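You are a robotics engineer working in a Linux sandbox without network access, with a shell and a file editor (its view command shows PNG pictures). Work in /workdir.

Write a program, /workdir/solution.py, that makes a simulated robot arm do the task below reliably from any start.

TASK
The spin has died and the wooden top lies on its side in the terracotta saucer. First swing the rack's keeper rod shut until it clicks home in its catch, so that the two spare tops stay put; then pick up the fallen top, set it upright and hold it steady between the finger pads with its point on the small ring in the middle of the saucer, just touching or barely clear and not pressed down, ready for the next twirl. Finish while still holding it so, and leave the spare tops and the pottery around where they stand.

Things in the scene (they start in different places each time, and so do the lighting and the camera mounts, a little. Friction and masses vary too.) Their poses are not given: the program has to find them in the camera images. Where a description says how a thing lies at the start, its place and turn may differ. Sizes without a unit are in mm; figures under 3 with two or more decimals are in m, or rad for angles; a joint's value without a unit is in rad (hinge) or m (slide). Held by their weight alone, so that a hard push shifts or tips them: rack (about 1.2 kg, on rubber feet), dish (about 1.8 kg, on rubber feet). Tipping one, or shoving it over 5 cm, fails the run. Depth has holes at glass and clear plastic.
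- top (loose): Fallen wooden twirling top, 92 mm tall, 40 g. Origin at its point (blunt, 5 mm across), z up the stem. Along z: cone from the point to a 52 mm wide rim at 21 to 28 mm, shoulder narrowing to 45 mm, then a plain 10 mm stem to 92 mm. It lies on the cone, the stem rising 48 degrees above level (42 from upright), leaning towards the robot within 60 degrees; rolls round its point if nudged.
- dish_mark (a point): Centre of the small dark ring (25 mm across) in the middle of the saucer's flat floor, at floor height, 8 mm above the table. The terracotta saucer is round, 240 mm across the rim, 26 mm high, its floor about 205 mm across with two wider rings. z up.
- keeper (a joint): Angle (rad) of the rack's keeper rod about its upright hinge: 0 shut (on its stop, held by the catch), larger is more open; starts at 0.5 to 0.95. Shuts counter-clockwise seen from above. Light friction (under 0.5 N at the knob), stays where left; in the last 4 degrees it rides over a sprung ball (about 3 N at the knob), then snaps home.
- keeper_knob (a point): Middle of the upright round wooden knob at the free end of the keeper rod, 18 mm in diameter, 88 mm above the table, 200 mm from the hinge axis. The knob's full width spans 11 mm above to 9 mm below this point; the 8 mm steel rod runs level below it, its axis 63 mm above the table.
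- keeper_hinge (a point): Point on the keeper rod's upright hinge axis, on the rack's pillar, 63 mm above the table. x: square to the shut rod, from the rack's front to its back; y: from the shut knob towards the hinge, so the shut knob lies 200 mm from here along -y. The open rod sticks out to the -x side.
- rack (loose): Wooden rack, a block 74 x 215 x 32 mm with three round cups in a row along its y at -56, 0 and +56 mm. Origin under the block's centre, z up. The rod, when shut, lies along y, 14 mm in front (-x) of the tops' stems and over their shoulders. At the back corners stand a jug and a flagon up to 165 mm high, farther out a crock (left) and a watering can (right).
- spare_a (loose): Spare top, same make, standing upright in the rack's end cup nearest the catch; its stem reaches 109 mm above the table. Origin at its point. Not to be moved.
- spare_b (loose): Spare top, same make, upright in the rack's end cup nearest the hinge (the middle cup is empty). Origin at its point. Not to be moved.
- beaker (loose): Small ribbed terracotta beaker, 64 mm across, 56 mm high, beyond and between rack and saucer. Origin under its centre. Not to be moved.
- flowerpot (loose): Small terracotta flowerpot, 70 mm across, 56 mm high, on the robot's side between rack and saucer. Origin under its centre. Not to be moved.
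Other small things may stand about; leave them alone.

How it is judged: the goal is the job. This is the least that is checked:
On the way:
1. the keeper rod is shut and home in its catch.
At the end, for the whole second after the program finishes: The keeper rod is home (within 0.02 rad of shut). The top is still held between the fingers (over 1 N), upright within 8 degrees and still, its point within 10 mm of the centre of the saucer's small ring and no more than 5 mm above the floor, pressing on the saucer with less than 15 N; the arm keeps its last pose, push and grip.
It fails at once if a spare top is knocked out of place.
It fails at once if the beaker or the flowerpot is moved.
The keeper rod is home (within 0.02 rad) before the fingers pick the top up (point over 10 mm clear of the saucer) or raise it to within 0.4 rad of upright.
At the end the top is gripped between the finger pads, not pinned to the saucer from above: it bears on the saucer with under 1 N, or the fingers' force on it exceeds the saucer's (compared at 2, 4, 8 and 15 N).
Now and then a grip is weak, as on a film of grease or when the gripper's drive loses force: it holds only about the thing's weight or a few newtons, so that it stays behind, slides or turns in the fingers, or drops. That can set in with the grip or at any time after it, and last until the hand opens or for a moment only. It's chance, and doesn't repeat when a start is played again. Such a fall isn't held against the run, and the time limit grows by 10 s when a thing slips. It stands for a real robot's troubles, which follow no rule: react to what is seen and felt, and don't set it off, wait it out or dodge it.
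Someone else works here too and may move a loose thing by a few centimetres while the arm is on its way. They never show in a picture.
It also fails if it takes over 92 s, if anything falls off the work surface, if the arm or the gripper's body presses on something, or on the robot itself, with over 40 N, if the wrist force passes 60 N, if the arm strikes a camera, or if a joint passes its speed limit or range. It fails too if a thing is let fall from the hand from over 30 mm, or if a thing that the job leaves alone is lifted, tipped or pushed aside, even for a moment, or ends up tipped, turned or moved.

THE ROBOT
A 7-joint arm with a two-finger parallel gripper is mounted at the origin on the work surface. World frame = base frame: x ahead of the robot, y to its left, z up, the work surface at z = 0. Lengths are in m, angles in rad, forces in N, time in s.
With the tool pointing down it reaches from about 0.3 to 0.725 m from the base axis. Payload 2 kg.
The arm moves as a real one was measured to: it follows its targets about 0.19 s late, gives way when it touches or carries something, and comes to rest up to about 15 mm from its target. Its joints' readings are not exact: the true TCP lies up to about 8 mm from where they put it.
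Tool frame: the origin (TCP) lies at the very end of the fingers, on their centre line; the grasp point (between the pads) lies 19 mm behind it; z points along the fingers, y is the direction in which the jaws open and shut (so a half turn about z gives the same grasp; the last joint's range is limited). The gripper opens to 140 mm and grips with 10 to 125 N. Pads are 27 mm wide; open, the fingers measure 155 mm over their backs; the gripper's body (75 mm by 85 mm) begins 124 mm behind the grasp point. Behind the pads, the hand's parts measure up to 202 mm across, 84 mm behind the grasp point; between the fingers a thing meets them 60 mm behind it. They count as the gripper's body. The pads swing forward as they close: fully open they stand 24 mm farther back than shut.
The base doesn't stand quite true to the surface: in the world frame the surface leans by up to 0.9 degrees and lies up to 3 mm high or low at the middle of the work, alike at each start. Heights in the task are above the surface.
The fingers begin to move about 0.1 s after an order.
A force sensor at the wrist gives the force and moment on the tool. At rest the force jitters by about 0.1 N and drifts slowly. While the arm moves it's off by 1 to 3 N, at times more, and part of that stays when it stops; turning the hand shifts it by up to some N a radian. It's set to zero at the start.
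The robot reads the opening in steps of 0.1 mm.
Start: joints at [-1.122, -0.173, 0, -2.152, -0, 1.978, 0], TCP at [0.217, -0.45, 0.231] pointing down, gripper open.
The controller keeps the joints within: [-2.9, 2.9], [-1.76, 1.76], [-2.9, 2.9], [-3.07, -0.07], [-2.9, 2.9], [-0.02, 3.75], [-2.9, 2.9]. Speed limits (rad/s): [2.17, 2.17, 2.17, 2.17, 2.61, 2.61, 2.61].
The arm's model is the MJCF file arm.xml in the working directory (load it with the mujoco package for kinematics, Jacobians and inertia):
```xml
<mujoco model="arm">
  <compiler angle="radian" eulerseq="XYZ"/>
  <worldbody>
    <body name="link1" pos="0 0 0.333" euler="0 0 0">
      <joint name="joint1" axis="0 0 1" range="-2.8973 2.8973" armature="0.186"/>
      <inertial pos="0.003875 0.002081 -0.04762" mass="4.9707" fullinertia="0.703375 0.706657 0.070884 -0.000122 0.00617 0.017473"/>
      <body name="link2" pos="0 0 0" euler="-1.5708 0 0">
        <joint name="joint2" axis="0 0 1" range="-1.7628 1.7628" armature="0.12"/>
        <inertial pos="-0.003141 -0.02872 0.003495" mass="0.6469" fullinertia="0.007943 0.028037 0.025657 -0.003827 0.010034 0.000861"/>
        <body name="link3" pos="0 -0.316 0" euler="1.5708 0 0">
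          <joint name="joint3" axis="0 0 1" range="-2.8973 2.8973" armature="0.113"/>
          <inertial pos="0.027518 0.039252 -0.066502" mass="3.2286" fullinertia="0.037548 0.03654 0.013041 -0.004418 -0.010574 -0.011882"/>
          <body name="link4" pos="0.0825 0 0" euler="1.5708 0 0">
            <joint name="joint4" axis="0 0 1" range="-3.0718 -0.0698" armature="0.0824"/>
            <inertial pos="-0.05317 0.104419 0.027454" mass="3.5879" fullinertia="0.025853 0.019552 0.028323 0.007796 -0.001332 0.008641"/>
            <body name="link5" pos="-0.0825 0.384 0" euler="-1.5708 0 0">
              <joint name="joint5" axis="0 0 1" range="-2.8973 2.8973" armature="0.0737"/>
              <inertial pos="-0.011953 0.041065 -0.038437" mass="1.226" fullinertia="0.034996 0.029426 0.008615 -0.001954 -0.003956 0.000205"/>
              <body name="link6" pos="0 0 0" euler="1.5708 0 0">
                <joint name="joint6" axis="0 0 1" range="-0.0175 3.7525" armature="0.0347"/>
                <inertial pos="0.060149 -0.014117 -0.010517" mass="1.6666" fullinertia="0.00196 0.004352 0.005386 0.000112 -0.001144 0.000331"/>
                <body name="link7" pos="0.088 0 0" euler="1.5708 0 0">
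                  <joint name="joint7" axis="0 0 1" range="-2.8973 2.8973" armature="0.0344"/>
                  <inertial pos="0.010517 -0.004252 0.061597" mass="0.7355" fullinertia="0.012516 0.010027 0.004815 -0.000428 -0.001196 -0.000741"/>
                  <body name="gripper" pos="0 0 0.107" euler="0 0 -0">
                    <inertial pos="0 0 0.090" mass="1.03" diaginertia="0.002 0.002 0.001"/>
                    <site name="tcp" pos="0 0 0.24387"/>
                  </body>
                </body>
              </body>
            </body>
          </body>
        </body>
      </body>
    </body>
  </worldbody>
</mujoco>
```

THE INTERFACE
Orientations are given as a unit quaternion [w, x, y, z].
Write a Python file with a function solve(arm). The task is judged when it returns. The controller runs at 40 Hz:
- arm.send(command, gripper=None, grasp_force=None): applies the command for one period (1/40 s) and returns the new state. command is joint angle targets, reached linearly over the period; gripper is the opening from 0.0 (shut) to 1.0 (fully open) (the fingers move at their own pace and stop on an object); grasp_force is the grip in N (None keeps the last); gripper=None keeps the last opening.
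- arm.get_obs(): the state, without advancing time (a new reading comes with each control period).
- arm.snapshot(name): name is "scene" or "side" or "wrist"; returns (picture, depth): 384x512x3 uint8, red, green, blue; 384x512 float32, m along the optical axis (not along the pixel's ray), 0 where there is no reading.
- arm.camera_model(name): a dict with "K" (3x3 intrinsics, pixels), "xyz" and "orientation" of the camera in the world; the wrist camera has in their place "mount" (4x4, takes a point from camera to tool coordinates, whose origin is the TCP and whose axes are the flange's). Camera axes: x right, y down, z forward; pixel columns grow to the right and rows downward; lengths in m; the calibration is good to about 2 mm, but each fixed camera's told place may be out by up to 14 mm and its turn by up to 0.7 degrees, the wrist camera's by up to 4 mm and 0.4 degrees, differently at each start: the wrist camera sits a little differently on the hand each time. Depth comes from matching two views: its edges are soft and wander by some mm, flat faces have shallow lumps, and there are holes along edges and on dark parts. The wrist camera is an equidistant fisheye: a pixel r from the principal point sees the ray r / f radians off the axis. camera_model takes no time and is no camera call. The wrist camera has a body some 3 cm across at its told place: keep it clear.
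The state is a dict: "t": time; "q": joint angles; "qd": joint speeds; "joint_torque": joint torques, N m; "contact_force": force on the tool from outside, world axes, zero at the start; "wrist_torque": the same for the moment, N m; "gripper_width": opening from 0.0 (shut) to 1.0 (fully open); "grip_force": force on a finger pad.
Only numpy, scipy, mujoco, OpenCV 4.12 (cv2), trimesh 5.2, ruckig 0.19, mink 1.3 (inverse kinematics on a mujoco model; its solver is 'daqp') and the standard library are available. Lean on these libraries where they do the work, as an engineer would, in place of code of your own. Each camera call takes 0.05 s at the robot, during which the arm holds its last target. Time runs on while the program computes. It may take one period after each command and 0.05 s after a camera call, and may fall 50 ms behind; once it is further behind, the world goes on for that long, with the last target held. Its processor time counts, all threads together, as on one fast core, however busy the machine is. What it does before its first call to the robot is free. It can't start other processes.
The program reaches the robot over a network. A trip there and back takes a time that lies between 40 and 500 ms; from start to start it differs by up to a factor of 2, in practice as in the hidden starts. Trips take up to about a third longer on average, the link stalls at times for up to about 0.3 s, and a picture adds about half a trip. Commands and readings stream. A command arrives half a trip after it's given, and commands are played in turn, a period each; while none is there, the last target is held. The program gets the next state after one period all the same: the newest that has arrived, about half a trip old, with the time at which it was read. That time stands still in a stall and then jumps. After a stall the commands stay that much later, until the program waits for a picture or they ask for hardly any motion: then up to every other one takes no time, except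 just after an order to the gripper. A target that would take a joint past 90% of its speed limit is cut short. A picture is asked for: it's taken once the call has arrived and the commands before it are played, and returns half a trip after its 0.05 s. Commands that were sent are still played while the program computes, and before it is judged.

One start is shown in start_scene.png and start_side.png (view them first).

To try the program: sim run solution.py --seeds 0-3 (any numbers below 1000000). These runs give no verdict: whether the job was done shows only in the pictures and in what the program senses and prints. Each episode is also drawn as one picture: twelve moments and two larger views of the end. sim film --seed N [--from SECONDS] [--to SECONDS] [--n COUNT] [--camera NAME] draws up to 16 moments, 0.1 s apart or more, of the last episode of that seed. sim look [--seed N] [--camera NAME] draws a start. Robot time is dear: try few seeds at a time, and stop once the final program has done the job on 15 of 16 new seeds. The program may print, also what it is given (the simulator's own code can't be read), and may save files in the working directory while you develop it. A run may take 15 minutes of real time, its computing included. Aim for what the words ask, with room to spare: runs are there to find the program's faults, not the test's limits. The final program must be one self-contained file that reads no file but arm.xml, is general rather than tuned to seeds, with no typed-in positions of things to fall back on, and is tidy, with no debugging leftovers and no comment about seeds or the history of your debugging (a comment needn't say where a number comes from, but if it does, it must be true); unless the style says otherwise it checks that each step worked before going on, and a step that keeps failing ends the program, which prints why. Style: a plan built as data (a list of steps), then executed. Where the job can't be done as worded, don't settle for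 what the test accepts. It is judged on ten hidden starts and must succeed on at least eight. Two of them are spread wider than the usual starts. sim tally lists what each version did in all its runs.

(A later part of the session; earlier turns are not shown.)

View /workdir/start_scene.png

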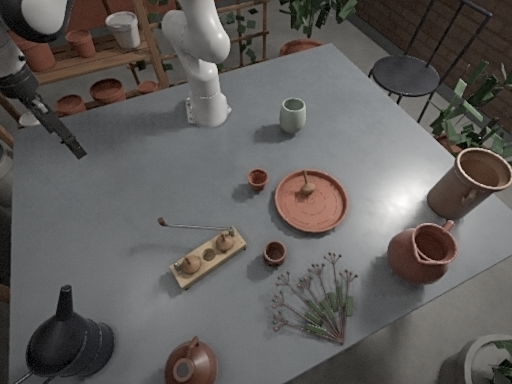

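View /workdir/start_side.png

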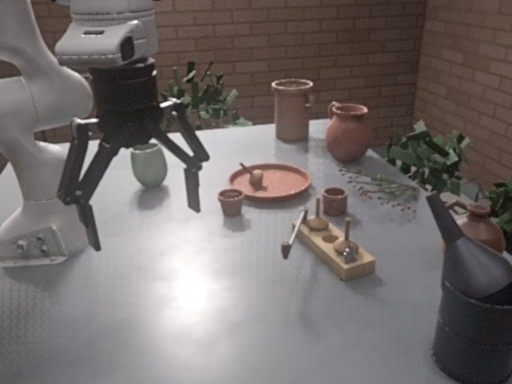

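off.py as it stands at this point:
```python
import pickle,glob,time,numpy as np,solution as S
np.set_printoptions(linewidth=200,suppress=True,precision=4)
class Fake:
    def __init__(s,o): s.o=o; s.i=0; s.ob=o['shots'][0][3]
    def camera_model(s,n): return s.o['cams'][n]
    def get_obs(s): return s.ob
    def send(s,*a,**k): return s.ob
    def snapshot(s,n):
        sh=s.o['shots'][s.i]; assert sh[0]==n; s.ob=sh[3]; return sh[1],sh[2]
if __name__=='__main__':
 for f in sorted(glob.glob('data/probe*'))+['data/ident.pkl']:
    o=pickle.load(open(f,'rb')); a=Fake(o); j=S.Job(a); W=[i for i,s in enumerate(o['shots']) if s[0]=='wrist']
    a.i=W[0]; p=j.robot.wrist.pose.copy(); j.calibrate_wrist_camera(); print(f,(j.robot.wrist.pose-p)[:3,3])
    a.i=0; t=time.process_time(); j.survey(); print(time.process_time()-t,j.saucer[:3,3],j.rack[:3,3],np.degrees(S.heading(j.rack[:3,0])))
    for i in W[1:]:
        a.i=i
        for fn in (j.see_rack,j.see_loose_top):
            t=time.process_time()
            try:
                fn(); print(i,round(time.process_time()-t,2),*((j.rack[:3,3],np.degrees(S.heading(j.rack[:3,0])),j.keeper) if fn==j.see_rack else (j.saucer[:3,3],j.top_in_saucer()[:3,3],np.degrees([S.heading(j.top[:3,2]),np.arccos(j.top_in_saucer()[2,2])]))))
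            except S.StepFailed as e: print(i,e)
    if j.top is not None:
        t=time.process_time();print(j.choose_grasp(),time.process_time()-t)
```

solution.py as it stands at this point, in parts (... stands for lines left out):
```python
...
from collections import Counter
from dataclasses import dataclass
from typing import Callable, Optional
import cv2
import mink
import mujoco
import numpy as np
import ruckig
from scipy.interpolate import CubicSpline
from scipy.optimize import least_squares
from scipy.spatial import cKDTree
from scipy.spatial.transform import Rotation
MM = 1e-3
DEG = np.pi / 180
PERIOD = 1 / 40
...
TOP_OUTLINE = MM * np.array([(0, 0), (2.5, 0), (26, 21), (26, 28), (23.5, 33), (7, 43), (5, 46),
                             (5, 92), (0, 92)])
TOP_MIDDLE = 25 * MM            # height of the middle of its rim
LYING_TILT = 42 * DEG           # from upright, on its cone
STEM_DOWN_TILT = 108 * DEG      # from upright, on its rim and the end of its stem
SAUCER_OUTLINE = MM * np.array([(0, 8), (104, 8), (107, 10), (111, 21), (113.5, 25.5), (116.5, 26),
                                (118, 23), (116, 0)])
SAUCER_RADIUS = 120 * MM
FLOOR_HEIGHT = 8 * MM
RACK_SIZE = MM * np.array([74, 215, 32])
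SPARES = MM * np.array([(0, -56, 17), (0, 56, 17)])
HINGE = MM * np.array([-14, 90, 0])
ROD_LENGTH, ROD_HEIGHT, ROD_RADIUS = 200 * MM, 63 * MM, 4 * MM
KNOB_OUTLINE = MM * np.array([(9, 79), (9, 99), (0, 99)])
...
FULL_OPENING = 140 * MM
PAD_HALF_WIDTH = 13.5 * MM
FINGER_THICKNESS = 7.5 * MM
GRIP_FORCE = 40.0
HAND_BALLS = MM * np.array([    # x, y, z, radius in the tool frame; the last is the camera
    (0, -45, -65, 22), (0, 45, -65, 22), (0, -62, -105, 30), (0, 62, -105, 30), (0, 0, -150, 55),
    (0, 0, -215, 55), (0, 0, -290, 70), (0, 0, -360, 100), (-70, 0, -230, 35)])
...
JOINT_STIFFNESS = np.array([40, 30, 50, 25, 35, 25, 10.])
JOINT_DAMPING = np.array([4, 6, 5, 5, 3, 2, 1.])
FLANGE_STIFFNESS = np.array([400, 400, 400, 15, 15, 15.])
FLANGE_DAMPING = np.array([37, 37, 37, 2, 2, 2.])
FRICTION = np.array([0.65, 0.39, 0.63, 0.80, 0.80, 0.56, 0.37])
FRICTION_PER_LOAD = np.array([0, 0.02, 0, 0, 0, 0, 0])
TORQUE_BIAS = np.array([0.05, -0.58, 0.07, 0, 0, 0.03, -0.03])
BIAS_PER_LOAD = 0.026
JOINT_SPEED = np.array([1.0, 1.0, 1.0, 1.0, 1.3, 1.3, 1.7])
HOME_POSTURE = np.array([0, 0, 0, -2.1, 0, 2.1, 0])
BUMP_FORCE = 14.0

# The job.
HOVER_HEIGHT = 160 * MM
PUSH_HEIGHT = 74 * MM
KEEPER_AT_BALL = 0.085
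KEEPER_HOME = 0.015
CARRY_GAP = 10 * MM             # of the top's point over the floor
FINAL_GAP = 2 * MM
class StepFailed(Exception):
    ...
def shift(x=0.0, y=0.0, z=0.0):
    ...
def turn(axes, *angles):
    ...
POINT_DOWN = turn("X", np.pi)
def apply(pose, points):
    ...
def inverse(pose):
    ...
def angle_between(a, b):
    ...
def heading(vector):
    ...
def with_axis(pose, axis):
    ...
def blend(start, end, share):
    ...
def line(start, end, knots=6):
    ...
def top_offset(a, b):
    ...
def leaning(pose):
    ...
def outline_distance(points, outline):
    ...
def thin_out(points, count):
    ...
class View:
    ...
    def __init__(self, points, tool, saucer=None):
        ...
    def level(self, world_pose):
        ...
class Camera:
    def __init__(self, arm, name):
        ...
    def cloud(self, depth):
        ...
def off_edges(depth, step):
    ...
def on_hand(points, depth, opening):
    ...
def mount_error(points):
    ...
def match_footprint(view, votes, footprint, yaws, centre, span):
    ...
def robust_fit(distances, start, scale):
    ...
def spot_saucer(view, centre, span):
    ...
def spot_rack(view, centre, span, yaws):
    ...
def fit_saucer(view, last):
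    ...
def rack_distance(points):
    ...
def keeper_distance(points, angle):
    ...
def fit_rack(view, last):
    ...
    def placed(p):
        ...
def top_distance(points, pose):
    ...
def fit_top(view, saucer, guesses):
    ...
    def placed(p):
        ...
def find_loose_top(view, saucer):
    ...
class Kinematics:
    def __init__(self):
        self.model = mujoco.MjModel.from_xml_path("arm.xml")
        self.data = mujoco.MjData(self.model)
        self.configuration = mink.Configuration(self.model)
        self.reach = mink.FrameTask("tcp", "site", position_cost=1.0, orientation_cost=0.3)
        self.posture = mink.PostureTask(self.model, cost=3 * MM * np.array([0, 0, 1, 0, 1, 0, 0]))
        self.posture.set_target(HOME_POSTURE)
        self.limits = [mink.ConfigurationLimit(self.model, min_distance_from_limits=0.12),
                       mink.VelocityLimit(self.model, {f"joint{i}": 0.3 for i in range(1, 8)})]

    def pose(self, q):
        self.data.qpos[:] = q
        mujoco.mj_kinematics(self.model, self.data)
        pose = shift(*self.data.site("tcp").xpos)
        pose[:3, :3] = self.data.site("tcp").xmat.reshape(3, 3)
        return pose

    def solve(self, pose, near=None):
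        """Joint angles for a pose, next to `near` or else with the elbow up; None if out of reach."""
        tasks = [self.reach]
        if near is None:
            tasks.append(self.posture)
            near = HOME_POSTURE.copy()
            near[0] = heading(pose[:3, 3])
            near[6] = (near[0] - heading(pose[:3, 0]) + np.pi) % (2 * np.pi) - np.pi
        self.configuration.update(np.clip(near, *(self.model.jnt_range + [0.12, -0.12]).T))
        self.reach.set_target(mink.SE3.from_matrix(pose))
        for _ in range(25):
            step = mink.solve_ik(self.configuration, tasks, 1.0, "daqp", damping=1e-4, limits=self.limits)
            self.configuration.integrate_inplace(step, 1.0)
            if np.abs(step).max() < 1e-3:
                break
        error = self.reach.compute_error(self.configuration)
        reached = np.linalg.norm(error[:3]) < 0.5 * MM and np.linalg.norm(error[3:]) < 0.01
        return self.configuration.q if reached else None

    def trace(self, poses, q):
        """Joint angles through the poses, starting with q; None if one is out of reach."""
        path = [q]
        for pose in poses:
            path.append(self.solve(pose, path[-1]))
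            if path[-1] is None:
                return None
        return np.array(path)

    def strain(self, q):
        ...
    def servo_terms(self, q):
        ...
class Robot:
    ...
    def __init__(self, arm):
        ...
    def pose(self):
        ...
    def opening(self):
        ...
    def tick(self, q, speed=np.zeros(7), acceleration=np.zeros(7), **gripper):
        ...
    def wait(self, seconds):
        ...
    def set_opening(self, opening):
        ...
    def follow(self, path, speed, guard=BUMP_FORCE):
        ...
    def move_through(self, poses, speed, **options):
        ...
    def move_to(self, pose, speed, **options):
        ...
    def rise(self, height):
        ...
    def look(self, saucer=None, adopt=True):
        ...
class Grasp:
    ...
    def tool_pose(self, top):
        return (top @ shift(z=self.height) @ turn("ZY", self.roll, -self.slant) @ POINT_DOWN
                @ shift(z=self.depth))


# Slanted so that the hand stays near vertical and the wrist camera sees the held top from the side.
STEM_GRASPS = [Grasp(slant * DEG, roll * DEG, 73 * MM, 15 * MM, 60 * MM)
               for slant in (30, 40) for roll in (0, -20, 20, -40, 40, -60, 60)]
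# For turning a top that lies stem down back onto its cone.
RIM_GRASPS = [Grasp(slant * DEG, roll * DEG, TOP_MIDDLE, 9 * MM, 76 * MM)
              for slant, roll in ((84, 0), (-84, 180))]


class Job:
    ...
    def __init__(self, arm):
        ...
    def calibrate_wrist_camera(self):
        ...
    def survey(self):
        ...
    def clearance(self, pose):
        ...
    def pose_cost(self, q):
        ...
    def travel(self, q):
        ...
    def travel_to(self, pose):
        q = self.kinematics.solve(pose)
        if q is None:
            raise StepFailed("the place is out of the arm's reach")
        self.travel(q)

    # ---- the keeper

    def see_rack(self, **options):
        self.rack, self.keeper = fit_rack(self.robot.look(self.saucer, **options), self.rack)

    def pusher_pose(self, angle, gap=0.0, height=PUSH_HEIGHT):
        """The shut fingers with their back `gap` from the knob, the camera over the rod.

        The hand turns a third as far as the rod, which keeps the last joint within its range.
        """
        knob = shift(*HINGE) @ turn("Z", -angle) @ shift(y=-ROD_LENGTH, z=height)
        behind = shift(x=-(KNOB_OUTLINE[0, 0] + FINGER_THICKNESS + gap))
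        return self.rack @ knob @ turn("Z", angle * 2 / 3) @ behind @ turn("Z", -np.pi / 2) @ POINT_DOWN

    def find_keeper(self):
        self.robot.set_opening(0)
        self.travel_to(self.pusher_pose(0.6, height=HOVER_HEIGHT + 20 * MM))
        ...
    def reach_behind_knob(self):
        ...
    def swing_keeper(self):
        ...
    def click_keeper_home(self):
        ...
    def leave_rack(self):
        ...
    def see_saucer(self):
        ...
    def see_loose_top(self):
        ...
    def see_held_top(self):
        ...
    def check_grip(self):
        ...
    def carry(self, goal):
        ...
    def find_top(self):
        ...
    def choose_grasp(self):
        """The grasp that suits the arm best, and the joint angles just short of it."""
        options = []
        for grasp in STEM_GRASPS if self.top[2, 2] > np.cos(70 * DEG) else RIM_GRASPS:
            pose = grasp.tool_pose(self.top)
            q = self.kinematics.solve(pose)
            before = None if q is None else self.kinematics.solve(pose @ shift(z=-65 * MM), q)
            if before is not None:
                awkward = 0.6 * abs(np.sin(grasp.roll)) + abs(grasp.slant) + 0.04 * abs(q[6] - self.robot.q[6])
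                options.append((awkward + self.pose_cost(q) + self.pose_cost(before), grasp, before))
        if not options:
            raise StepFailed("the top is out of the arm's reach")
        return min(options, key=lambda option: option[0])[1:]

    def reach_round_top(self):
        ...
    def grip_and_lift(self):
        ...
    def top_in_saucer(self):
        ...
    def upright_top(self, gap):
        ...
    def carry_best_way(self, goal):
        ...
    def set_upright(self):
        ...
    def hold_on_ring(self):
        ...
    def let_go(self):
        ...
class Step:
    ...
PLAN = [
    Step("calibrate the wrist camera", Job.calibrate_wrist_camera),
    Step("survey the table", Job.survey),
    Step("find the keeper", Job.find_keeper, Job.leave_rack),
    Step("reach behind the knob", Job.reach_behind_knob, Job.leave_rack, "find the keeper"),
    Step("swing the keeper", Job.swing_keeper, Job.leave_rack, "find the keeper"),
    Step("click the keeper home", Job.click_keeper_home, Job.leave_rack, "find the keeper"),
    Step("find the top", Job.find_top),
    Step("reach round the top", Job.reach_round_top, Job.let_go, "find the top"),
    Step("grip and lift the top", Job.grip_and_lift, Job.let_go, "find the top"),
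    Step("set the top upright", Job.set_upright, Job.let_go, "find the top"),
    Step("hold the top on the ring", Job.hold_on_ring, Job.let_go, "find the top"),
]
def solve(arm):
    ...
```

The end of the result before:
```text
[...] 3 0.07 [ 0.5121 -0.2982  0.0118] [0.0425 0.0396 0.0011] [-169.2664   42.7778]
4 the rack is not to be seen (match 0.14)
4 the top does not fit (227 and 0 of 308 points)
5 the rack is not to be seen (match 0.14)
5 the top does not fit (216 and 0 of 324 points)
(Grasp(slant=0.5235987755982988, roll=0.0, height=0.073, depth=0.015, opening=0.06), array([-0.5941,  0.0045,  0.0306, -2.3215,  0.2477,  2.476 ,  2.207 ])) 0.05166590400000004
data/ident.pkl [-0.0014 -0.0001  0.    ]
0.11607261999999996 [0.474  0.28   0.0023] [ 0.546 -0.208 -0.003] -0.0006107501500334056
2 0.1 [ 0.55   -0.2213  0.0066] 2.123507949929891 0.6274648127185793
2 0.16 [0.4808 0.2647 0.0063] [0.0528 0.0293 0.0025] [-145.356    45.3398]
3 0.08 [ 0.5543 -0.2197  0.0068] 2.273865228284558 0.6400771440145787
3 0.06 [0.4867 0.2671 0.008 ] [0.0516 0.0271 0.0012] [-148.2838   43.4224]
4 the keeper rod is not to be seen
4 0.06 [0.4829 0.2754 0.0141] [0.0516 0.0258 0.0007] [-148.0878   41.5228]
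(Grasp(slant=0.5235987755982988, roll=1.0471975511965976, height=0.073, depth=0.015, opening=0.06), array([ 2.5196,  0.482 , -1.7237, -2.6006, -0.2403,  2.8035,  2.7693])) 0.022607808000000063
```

```bash
cd /workdir; python - <<'E'
s=open('solution.py').read()
s=s.replace('''        self.data = mujoco.MjData(self.model)
''','''        self.model.jnt_range[2] = -1.2, 1.2     # keeps the elbow up
        self.data = mujoco.MjData(self.model)
''')
s=s.replace("cost=3 * MM * np.array([0, 0, 1, 0, 1, 0, 0])","cost=[0, 0, 0.015, 0, 0, 0, 0]")
a=s.index('    def solve(self, pose, near=None)');b=s.index('    def trace(')
s=s[:a]+'''    def solve(self, pose, near=None):
        """Joint angles for a pose, next to `near` or else with the elbow up; None if out of reach."""
        self.reach.set_target(mink.SE3.from_matrix(pose))
        if near is None:
            near = HOME_POSTURE.copy()
            near[0] = heading(pose[:3, 3])
            near[6] = (near[0] - heading(pose[:3, 0]) + np.pi) % (2 * np.pi) - np.pi
            near = self.converge(near, [self.reach, self.posture])
        q = self.converge(near, [self.reach])
        error = self.reach.compute_error(self.configuration)
        return q if np.linalg.norm(error[:3]) < 0.5 * MM and np.linalg.norm(error[3:]) < 0.01 else None

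    def converge(self, q, tasks):
        self.configuration.update(np.clip(q, *(self.model.jnt_range + [JOINT_MARGIN, -JOINT_MARGIN]).T))
        for _ in range(20):
            step = mink.solve_ik(self.configuration, tasks, 1.0, "daqp", damping=1e-4, limits=self.limits)
            self.configuration.integrate_inplace(step, 1.0)
            if np.abs(step).max() < 1e-3:
                break
        return self.configuration.q

'''+s[b:]
s=s.replace("min_distance_from_limits=0.12","min_distance_from_limits=JOINT_MARGIN").replace("BUMP_FORCE = 14.0","JOINT_MARGIN = 0.12\nBUMP_FORCE = 14.0")
open('solution.py','w').write(s)
E
cat > off2.py <<'E'
from off import *
np.set_printoptions(precision=2)
o=pickle.load(open('data/ident.pkl','rb')); a=Fake(o); j=S.Job(a); j.survey(); r=j.robot
P=j.obstacles.data; P=P[~((P[:,2]<.125)&(P[:,0]>.3)&(P[:,0]<.66))]; j.obstacles=S.cKDTree(P)
def follow(path,*a,**k): r.q=path[-1]
r.follow=follow
for x,y in ((.42,.2),(.48,-.28),(.62,.3),(.62,-.3)):
  for lean in (0,90,130,160,180,200,230,270):
    j.saucer=S.shift(x,y,.008); b=np.arctan2(y,x); j.top=S.shift(x-.03,y,.009)@S.turn('ZY',b+np.radians(lean),.733); t=time.process_time()
    try:
        g,q=j.choose_grasp(); r.q=q; r.move_to(g.tool_pose(j.top),1); q1=r.q; j.held=S.inverse(r.pose)@j.top; r.move_to(S.shift(z=.01)@r.pose,1); j.carry_best_way(j.upright_top(.01))
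        print(x,y,lean,np.degrees([g.slant,g.roll]),q1,r.q,round(j.clearance(r.pose),3),round(time.process_time()-t,2))
    except S.StepFailed as e: print(x,y,lean,e)
for x,y,yaw in ((.5,.3,-30),(.55,.25,-15),(.6,.25,20),(.5,-.3,-30),(.62,-.3,30)):
    j.rack=S.shift(x,y)@S.turn('Z',np.radians(yaw))
    for th in(.5,.95):
        q=j.kinematics.solve(j.pusher_pose(th,.018,.13)); p=None if q is None else j.kinematics.trace([j.pusher_pose(t) for t in np.linspace(th+.09,0,9)],q)
        print(x,y,yaw,th,q,None if p is None else p[-1])
E
OMP_NUM_THREADS=1 python off2.py
```

```text
0.42 0.2 0 [30.  0.] [ 0.47  0.2  -0.   -2.17  0.01  2.16  0.02] [ 0.46 -0.14  0.22 -2.64 -0.83  2.48  1.96] 0.086 0.04
0.42 0.2 90 [30.  0.] [ 0.69 -0.04  0.   -2.52 -0.3   2.4  -1.09] [ 0.53  0.06 -0.38 -2.36  0.64  2.15 -2.29] 0.086 0.03
0.42 0.2 130 [30. 20.] [ 0.73 -0.11  0.   -2.61 -0.42  2.39 -1.94] [ 0.48  0.24 -0.29 -2.09  0.46  1.9  -2.59] 0.086 0.04
0.42 0.2 160 [40. 20.] [ 0.65 -0.16  0.   -2.66 -0.33  2.41 -2.59] [ 0.37  0.16 -0.32 -2.29  0.77  1.99 -2.45] 0.081 0.04
0.42 0.2 180 [40.  0.] [ 1.27 -0.37 -0.86 -2.76 -0.47  2.49 -2.77] [ 1.09  0.32 -1.07 -2.26  0.94  1.84 -2.57] 0.081 0.03
0.42 0.2 200 [ 40. -20.] [ 0.3  -0.18 -0.   -2.68  0.35  2.42  2.64] [ 1.28  0.72 -0.82 -1.67  0.16  1.55  2.55] 0.081 0.03
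0.42 0.2 230 [ 30. -20.] [ 0.22 -0.13 -0.01 -2.64  0.43  2.41  1.99] [ 0.43  0.24  0.26 -2.09 -0.45  1.9   2.59] 0.086 0.04
0.42 0.2 270 [30.  0.] [ 0.26 -0.05 -0.   -2.54  0.31  2.42  1.14] [ 0.39  0.06  0.35 -2.36 -0.63  2.15  2.29] 0.086 0.03
0.48 -0.28 0 [30.  0.] [-0.55  0.44  0.   -1.8  -0.01  2.03 -0.02] [-0.41 -0.01 -0.09 -2.55 -1.08  2.84  1.54] 0.086 0.03
0.48 -0.28 90 [30.  0.] [-0.37  0.17  0.   -2.24 -0.3   2.36 -1.2 ] [-0.75  0.28 -0.03 -2.06  0.61  2.1  -2.2 ] 0.086 0.03
0.48 -0.28 130 [30.  0.] [-0.43  0.    0.01 -2.51 -0.35  2.61 -1.87] [-0.67  0.53 -0.06 -1.63  0.35  1.72 -2.59] 0.085 0.04
0.48 -0.28 160 [30. 20.] [-0.44 -0.04  0.01 -2.57 -0.52  2.61 -2.53] [-0.66  0.47 -0.09 -1.73  0.43  1.8  -2.5 ] 0.086 0.04
0.48 -0.28 180 the top is out of the arm's reach
0.48 -0.28 200 [30.  0.] [-0.6  -0.08 -0.01 -2.64  0.23  2.75  2.5 ] [-0.43  0.53  0.11 -1.63 -0.38  1.72  2.61] 0.086 0.04
0.48 -0.28 230 [30.  0.] [-0.69  0.01 -0.01 -2.49  0.35  2.59  1.8 ] [-0.41  0.53  0.08 -1.63 -0.36  1.72  2.6 ] 0.086 0.03
0.48 -0.28 270 [30.  0.] [-0.74  0.19 -0.   -2.21  0.29  2.34  1.15] [-0.32  0.28  0.05 -2.06 -0.61  2.1   2.2 ] 0.086 0.03
0.62 0.3 0 [40.  0.] [ 0.47  0.68  0.   -1.43  0.    2.07  0.02] [ 0.45  0.31 -0.01 -2.42 -0.01  3.42  0.01] 0.081 0.04
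0.62 0.3 90 [30.  0.] [ 0.63  0.53 -0.   -1.69 -0.25  2.17 -1.25] [ 0.08  0.65  0.2  -1.5   0.43  1.99 -1.98] 0.061 0.04
0.62 0.3 130 [30.  0.] [ 0.59  0.34  0.   -2.04 -0.29  2.46 -1.91] [ 0.17  0.74  0.1  -1.32  0.43  1.83 -2.11] 0.055 0.03
0.62 0.3 160 [30.  0.] [ 0.52  0.25  0.   -2.2  -0.18  2.63 -2.57] [ 0.24  0.74  0.   -1.31  0.49  1.81 -2.14] 0.055 0.04
0.62 0.3 180 the top is out of the arm's reach
0.62 0.3 200 [30.  0.] [ 0.42  0.25 -0.   -2.21  0.16  2.64  2.63] [ 0.67  0.74 -0.01 -1.31 -0.49  1.81  2.13] 0.074 0.04
0.62 0.3 230 [30.  0.] [ 0.35  0.33 -0.   -2.05  0.28  2.48  1.95] [ 0.74  0.74 -0.11 -1.32 -0.43  1.83  2.11] 0.074 0.04
0.62 0.3 270 [30.  0.] [ 0.31  0.52  0.   -1.71  0.25  2.18  1.28] [ 0.83  0.65 -0.21 -1.5  -0.42  1.99  1.98] 0.085 0.04
0.62 -0.3 0 [40.  0.] [-0.47  0.68 -0.   -1.43 -0.    2.07 -0.02] [-0.45  0.31  0.01 -2.42  0.01  3.42 -0.01] 0.081 0.05
0.62 -0.3 90 [30.  0.] [-0.31  0.52 -0.   -1.71 -0.25  2.18 -1.28] [-0.83  0.65  0.21 -1.5   0.42  1.99 -1.98] 0.06 0.04
0.62 -0.3 130 [30.  0.] [-0.35  0.33  0.   -2.05 -0.28  2.48 -1.95] [-0.72  0.49  0.09 -1.78  0.63  2.25 -1.82] 0.086 0.05
0.62 -0.3 160 [30.  0.] [-0.42  0.25  0.   -2.21 -0.16  2.64 -2.63] [-0.63  0.49 -0.01 -1.77  0.68  2.22 -1.85] 0.086 0.04
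0.62 -0.3 180 the top is out of the arm's reach
0.62 -0.3 200 [30.  0.] [-0.52  0.25 -0.   -2.2   0.18  2.63  2.57] [-0.24  0.74 -0.   -1.31 -0.49  1.81  2.14] 0.071 0.04
0.62 -0.3 230 [30.  0.] [-0.59  0.34 -0.   -2.04  0.29  2.46  1.91] [-0.17  0.74 -0.1  -1.32 -0.43  1.83  2.11] 0.071 0.04
0.62 -0.3 270 [30.  0.] [-0.63  0.53  0.   -1.69  0.25  2.17  1.25] [-0.08  0.65 -0.2  -1.5  -0.43  1.99  1.98] 0.07 0.04
0.5 0.3 -30 0.5 [-0.11 -0.31  0.82 -2.46  0.29  2.22  2.78] None
0.5 0.3 -30 0.95 None None
0.55 0.25 -15 0.5 [ 0.49 -0.24 -0.   -2.49 -0.    2.25  2.49] [ 0.41  0.06 -0.11 -2.32  0.01  2.37  2.13]
0.55 0.25 -15 0.95 [ 0.37 -0.23  0.32 -2.47  0.09  2.25  2.78] [-0.29  0.07  0.59 -2.31 -0.06  2.37  2.17]
0.6 0.25 20 0.5 [ 0.25 -0.05 -0.   -2.28 -0.    2.24  1.64] [ 0.22  0.35  0.   -1.9  -0.    2.25  1.44]
0.6 0.25 20 0.95 [ 0.38 -0.25 -0.   -2.5  -0.    2.25  1.92] [ 0.28  0.35 -0.07 -1.9   0.03  2.25  1.42]
0.5 -0.3 -30 0.5 [-0.72 -0.22 -0.   -2.48 -0.    2.25  1.54] [-0.74  0.19 -0.   -2.13  0.    2.32  1.36]
0.5 -0.3 -30 0.95 [-0.59 -0.46 -0.   -2.7  -0.    2.24  1.82] [-0.64  0.19 -0.1  -2.13  0.03  2.32  1.34]
0.62 -0.3 30 0.5 [-0.69  0.5   0.   -1.52 -0.    2.01  0.52] [-0.59  0.84  0.05 -1.08 -0.04  1.93  0.5 ]
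0.62 -0.3 30 0.95 [-0.75  0.24 -0.   -1.9  -0.    2.14  0.61] [-0.62  0.85  0.09 -1.08 -0.07  1.93  0.51]
```

```bash
cd /workdir; python - <<'E'
s=open('solution.py').read()
s=s.replace("-1.2, 1.2  ","-1.7, 1.7  ")
a=s.index('    def solve(self, pose, near=None)');b=s.index('    def converge(')
s=s[:a]+'''    def solve(self, pose, near):
        """Joint angles for a pose, next to `near`; None if it is out of reach."""
        self.reach.set_target(mink.SE3.from_matrix(pose))
        q = self.converge(near, [self.reach])
        error = self.reach.compute_error(self.configuration)
        return q if np.linalg.norm(error[:3]) < 0.5 * MM and np.linalg.norm(error[3:]) < 0.01 else None

    def postures(self, pose):
        """Joint angles for a pose with the elbow up and, if that strains the arm, out to each side.

        The hand can face straight away from the base only with the elbow out to one side.
        """
        bearing = heading(pose[:3, 3])
        last = (bearing - heading(pose[:3, 0]) + np.pi) % (2 * np.pi) - np.pi
        found = []
        for side, last in ((0, last), (1, last % (2 * np.pi)), (-1, last % (2 * np.pi) - 2 * np.pi)):
            seed = np.array([bearing - side, 0.4, 1.2 * side, -2.1, 0, 2.3, last])
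            self.reach.set_target(mink.SE3.from_matrix(pose))
            self.posture.set_target(seed)
            q = self.solve(pose, self.converge(seed, [self.reach, self.posture]))
            if q is not None:
                found.append(q)
                if self.strain(q) < 0.2:
                    break
        return found

'''+s[b:]
s=s.replace("        self.posture.set_target(HOME_POSTURE)\n","").replace("HOME_POSTURE = np.array([0, 0, 0, -2.1, 0, 2.1, 0])\n","")
s=s.replace('''        q = self.kinematics.solve(pose)
        if q is None:
            raise StepFailed("the place is out of the arm's reach")
        self.travel(q)''','''        postures = self.kinematics.postures(pose)
        if not postures:
            raise StepFailed("the place is out of the arm's reach")
        self.travel(postures[0])''')
s=s.replace('''            q = self.kinematics.solve(pose)
            before = None if q is None else self.kinematics.solve(pose @ shift(z=-65 * MM), q)
            if before is not None:
                awkward = 0.6 * abs(np.sin(grasp.roll)) + abs(grasp.slant) + 0.04 * abs(q[6] - self.robot.q[6])
                options.append((awkward + self.pose_cost(q) + self.pose_cost(before), grasp, before))
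''','''            for q in self.kinematics.postures(pose):
                before = self.kinematics.solve(pose @ shift(z=-65 * MM), q)
                if before is not None:
                    awkward = abs(np.sin(grasp.roll)) + abs(grasp.slant) + 0.15 * np.abs(q - self.robot.q).max()
                    options.append((awkward + self.pose_cost(q) + self.pose_cost(before), grasp, before))
''')
s=s.replace("(0, -20, 20, -40, 40, -60, 60)]","(0, -20, 20)]")
s=s.replace('''        The hand turns a third as far as the rod, which keeps the last joint within its range.
        """
        knob = shift(*HINGE) @ turn("Z", -angle) @ shift(y=-ROD_LENGTH, z=height)
''','''        The hand turns a third as far as the rod, or less where the last joint's range demands it.
        """
        knob = self.rack @ shift(*HINGE) @ turn("Z", -angle) @ shift(y=-ROD_LENGTH, z=height)
        room = 2.6 - np.pi / 2 - heading(knob[:3, 3]) + heading(self.rack[:3, 0])
''').replace('return self.rack @ knob @ turn("Z", angle * 2 / 3) @','return knob @ turn("Z", angle - min(angle / 3, room)) @')
open('solution.py','w').write(s)
E
sed -i 's/q=j.kinematics.solve(j.pusher_pose(th,.018,.13))/q=j.kinematics.postures(j.pusher_pose(th,.018,.13))[0]/; s/(0,90,130,160,180,200,230,270)/(0,130,160,170,180,190,230)/; s/((.42,.2),/((.38,.2),(.45,.22),(.55,.25),/' off2.py; OMP_NUM_THREADS=1 python off2.py
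```

```text
0.38 0.2 0 [30.  0.] [ 0.51  0.11  0.   -2.29  0.01  2.19  0.02] [ 0.44 -0.04  0.36 -2.48 -0.6   2.18  2.29] 0.06 0.03
0.38 0.2 130 [40.  0.] [ 1.73 -0.66 -1.19 -2.74 -0.88  2.26 -1.48] [ 2.15 -1.45 -1.58 -1.93 -0.78  1.45 -1.79] 0.081 0.06
0.38 0.2 160 [40.  0.] [ 1.64 -0.78 -1.19 -2.79 -0.96  2.2  -2.01] [ 2.46 -1.43 -1.58 -1.7  -0.87  1.17 -2.15] 0.081 0.06
0.38 0.2 170 [40.  0.] [ 1.61 -0.8  -1.19 -2.8  -0.97  2.2  -2.21] [ 2.55 -1.42 -1.58 -1.65 -0.91  1.09 -2.27] 0.081 0.06
0.38 0.2 180 [ 40. -20.] [-0.74 -0.85  1.19 -2.8   1.17  1.99  2.46] [-1.58 -1.42  1.57 -1.65  0.91  1.09  2.27] 0.081 0.07
0.38 0.2 190 [ 40. -20.] [-0.79 -0.77  1.19 -2.76  1.09  2.01  2.3 ] [-1.71 -1.4   1.58 -1.64  1.01  0.99  2.51] 0.081 0.06
0.38 0.2 230 [40.  0.] [-0.68 -0.68  1.19 -2.75  0.89  2.25  1.55] [-1.18 -1.46  1.58 -1.93  0.78  1.45  1.79] 0.064 0.06
0.45 0.22 0 [30.  0.] [ 0.48  0.29  0.   -2.03  0.01  2.11  0.02] [ 0.62 -0.04  0.06 -2.53 -0.86  2.46  1.96] 0.086 0.02
0.45 0.22 130 [30.  0.] [ 0.64 -0.13  0.01 -2.67 -0.36  2.61 -1.77] [ 0.47  0.22 -0.3  -2.15  0.6   2.02 -2.38] 0.086 0.02
0.45 0.22 160 [40.  0.] [ 1.67 -0.34 -1.2  -2.63 -0.54  2.46 -2.32] [ 2.34 -1.48 -1.58 -1.64 -0.81  1.38 -1.83] 0.081 0.05
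0.45 0.22 170 [40.  0.] [ 1.65 -0.36 -1.19 -2.63 -0.56  2.45 -2.51] [ 1.59 -0.55 -1.46 -2.72  0.42  2.88 -1.64] 0.081 0.06
0.45 0.22 180 [40. 20.] [ 1.78 -0.35 -1.2  -2.62 -0.82  2.34 -2.64] [ 2.46 -1.48 -1.58 -1.52 -0.84  1.26 -1.96] 0.081 0.06
0.45 0.22 190 [40.  0.] [-0.67 -0.37  1.19 -2.64  0.56  2.45  2.57] [-0.68 -0.54  1.45 -2.71 -0.47  2.87  1.67] 0.067 0.06
0.45 0.22 230 [30.  0.] [ 0.34 -0.14 -0.01 -2.69  0.36  2.63  1.83] [ 0.46  0.21  0.27 -2.15 -0.59  2.03  2.37] 0.086 0.02
0.55 0.25 0 [30.  0.] [ 0.44  0.58  0.   -1.57  0.    1.94  0.02] [ 0.43  0.09 -0.   -2.58  0.    3.19 -0.  ] 0.086 0.01
0.55 0.25 130 [30.  0.] [ 0.58  0.13  0.   -2.34 -0.33  2.55 -1.85] [ 0.23  0.69  0.02 -1.36  0.31  1.64 -2.53] 0.086 0.01
0.55 0.25 160 [30.  0.] [ 0.5   0.04  0.01 -2.49 -0.21  2.72 -2.53] [ 0.28  0.69 -0.04 -1.36  0.35  1.63 -2.55] 0.086 0.03
0.55 0.25 170 [30. 20.] [ 1.33  0.08 -0.79 -2.47 -0.4   2.67 -2.78] [ 0.16  0.69  0.13 -1.37  0.26  1.65 -2.5 ] 0.086 0.05
0.55 0.25 180 [40. 20.] [-0.68  0.4   1.26 -2.28 -0.83  2.26 -2.69] [-0.52  0.92  0.92 -1.49 -0.08  1.77 -2.03] 0.081 0.05
0.55 0.25 190 [30. 20.] [ 2.09 -1.31 -1.49 -2.44 -1.63  1.76 -2.59] [ 2.48 -1.44 -1.58 -1.44 -0.92  1.48 -1.71] 0.086 0.06
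0.55 0.25 230 [30.  0.] [ 0.32  0.12 -0.   -2.36  0.33  2.57  1.89] [ 0.63  0.69 -0.04 -1.36 -0.31  1.64  2.52] 0.086 0.01
0.48 -0.28 0 [30.  0.] [-0.55  0.44 -0.   -1.8  -0.01  2.03 -0.02] [-0.41 -0.01 -0.09 -2.55 -1.08  2.84  1.54] 0.086 0.02
0.48 -0.28 130 [30.  0.] [-0.43  0.    0.01 -2.51 -0.35  2.61 -1.87] [-0.67  0.53 -0.06 -1.63  0.35  1.72 -2.59] 0.085 0.02
0.48 -0.28 160 [30.  0.] [-0.52 -0.08  0.01 -2.65 -0.2   2.76 -2.59] [-0.65  0.53 -0.08 -1.63  0.36  1.72 -2.6 ] 0.085 0.04
0.48 -0.28 170 the arm cannot carry the top there
0.48 -0.28 180 [30.  0.] [ 0.67 -0.3  -1.33 -2.64 -0.65  2.7  -2.71] [ 1.85 -1.4  -1.58 -1.24 -1.13  1.07 -2.58] 0.086 0.07
0.48 -0.28 190 the arm cannot carry the top there
0.48 -0.28 230 [30.  0.] [-0.7   0.01 -0.01 -2.49  0.35  2.59  1.8 ] [-0.41  0.53  0.08 -1.63 -0.36  1.72  2.6 ] 0.086 0.02
0.62 0.3 0 [40.  0.] [ 0.47  0.68  0.   -1.43  0.    2.07  0.02] [ 0.45  0.31 -0.01 -2.42 -0.01  3.42  0.01] 0.081 0.02
0.62 0.3 130 [30.  0.] [ 0.59  0.34  0.   -2.04 -0.29  2.46 -1.91] [ 0.17  0.74  0.1  -1.32  0.43  1.83 -2.11] 0.055 0.02
0.62 0.3 160 [30.  0.] [ 0.52  0.25  0.   -2.2  -0.18  2.63 -2.57] [ 0.24  0.74  0.   -1.31  0.49  1.81 -2.14] 0.055 0.04
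0.62 0.3 170 [30.  0.] [-0.03  0.28  0.53 -2.21 -0.37  2.63 -2.65] [-0.02  0.9   0.44 -1.12  0.12  1.71 -2.09] 0.053 0.05
0.62 0.3 180 [30.  0.] [-0.56  0.46  1.03 -2.19 -0.71  2.54 -2.63] [-0.38  0.82  0.82 -1.51 -0.06  2.05 -1.71] 0.061 0.05
0.62 0.3 190 [40.  0.] [-0.65  0.85  1.27 -1.94 -0.95  2.07 -2.73] [-0.42  1.16  1.05 -1.18 -0.26  1.74 -1.8 ] 0.051 0.04
0.62 0.3 230 [30.  0.] [ 0.35  0.33 -0.   -2.05  0.28  2.48  1.95] [ 0.74  0.74 -0.11 -1.32 -0.43  1.83  2.11] 0.074 0.02
0.62 -0.3 0 [40.  0.] [-0.47  0.68 -0.   -1.43 -0.    2.07 -0.02] [-0.45  0.31  0.01 -2.42  0.01  3.42 -0.01] 0.081 0.02
0.62 -0.3 130 [30.  0.] [-0.35  0.33  0.   -2.05 -0.28  2.48 -1.95] [-0.72  0.49  0.09 -1.78  0.63  2.25 -1.82] 0.086 0.03
0.62 -0.3 160 [30.  0.] [-0.42  0.25  0.   -2.21 -0.16  2.64 -2.63] [-0.63  0.49 -0.01 -1.77  0.68  2.22 -1.85] 0.086 0.05
0.62 -0.3 170 [30.  0.] [-1.22  0.33  0.77 -2.21 -0.51  2.6  -2.6 ] [-1.21  0.67  0.67 -1.67  0.16  2.2  -1.69] 0.08 0.05
0.62 -0.3 180 [30.  0.] [-1.55  0.49  1.08 -2.19 -0.75  2.53 -2.66] [-1.3   0.84  0.85 -1.51 -0.09  2.05 -1.69] 0.06 0.05
0.62 -0.3 190 [40.  0.] [-1.62  0.94  1.33 -1.93 -1.03  2.   -2.74] [-1.7   1.04  1.2  -1.82 -0.33  2.36 -1.32] 0.081 0.05
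0.62 -0.3 230 [30.  0.] [-0.59  0.34 -0.   -2.04  0.29  2.46  1.91] [-0.17  0.74 -0.1  -1.32 -0.43  1.83  2.11] 0.071 0.02
0.5 0.3 -30 0.5 [ 0.73 -0.24 -0.   -2.5  -0.    2.25  2.67] [ 0.61 -0.05 -0.13 -2.46 -0.01  2.4   2.59]
0.5 0.3 -30 0.95 [ 0.89 -0.14 -0.   -2.38 -0.    2.25  2.66] [ 0.69 -0.06 -0.21 -2.46 -0.02  2.4   2.59]
0.55 0.25 -15 0.5 [ 0.49 -0.24 -0.   -2.49 -0.    2.25  2.49] [ 0.41  0.06 -0.11 -2.32  0.01  2.37  2.13]
0.55 0.25 -15 0.95 [ 0.69 -0.24 -0.   -2.49 -0.    2.25  2.67] [ 0.52  0.06 -0.22 -2.32  0.02  2.37  2.12]
0.6 0.25 20 0.5 [ 0.25 -0.05 -0.   -2.28 -0.    2.24  1.64] [ 0.22  0.35  0.   -1.9  -0.    2.25  1.44]
0.6 0.25 20 0.95 [ 0.38 -0.25 -0.   -2.5  -0.    2.25  1.92] [ 0.28  0.35 -0.07 -1.9   0.03  2.25  1.42]
0.5 -0.3 -30 0.5 [-0.72 -0.22 -0.   -2.48 -0.    2.25  1.54] [-0.74  0.19 -0.   -2.13  0.    2.32  1.36]
0.5 -0.3 -30 0.95 [-0.59 -0.46 -0.   -2.7  -0.    2.24  1.82] [-0.64  0.19 -0.1  -2.13  0.03  2.32  1.34]
0.62 -0.3 30 0.5 [-0.69  0.5   0.   -1.52 -0.    2.01  0.52] [-0.59  0.84  0.05 -1.08 -0.04  1.93  0.5 ]
0.62 -0.3 30 0.95 [-0.75  0.24 -0.   -1.9  -0.    2.14  0.61] [-0.62  0.85  0.09 -1.08 -0.07  1.93  0.51]
```

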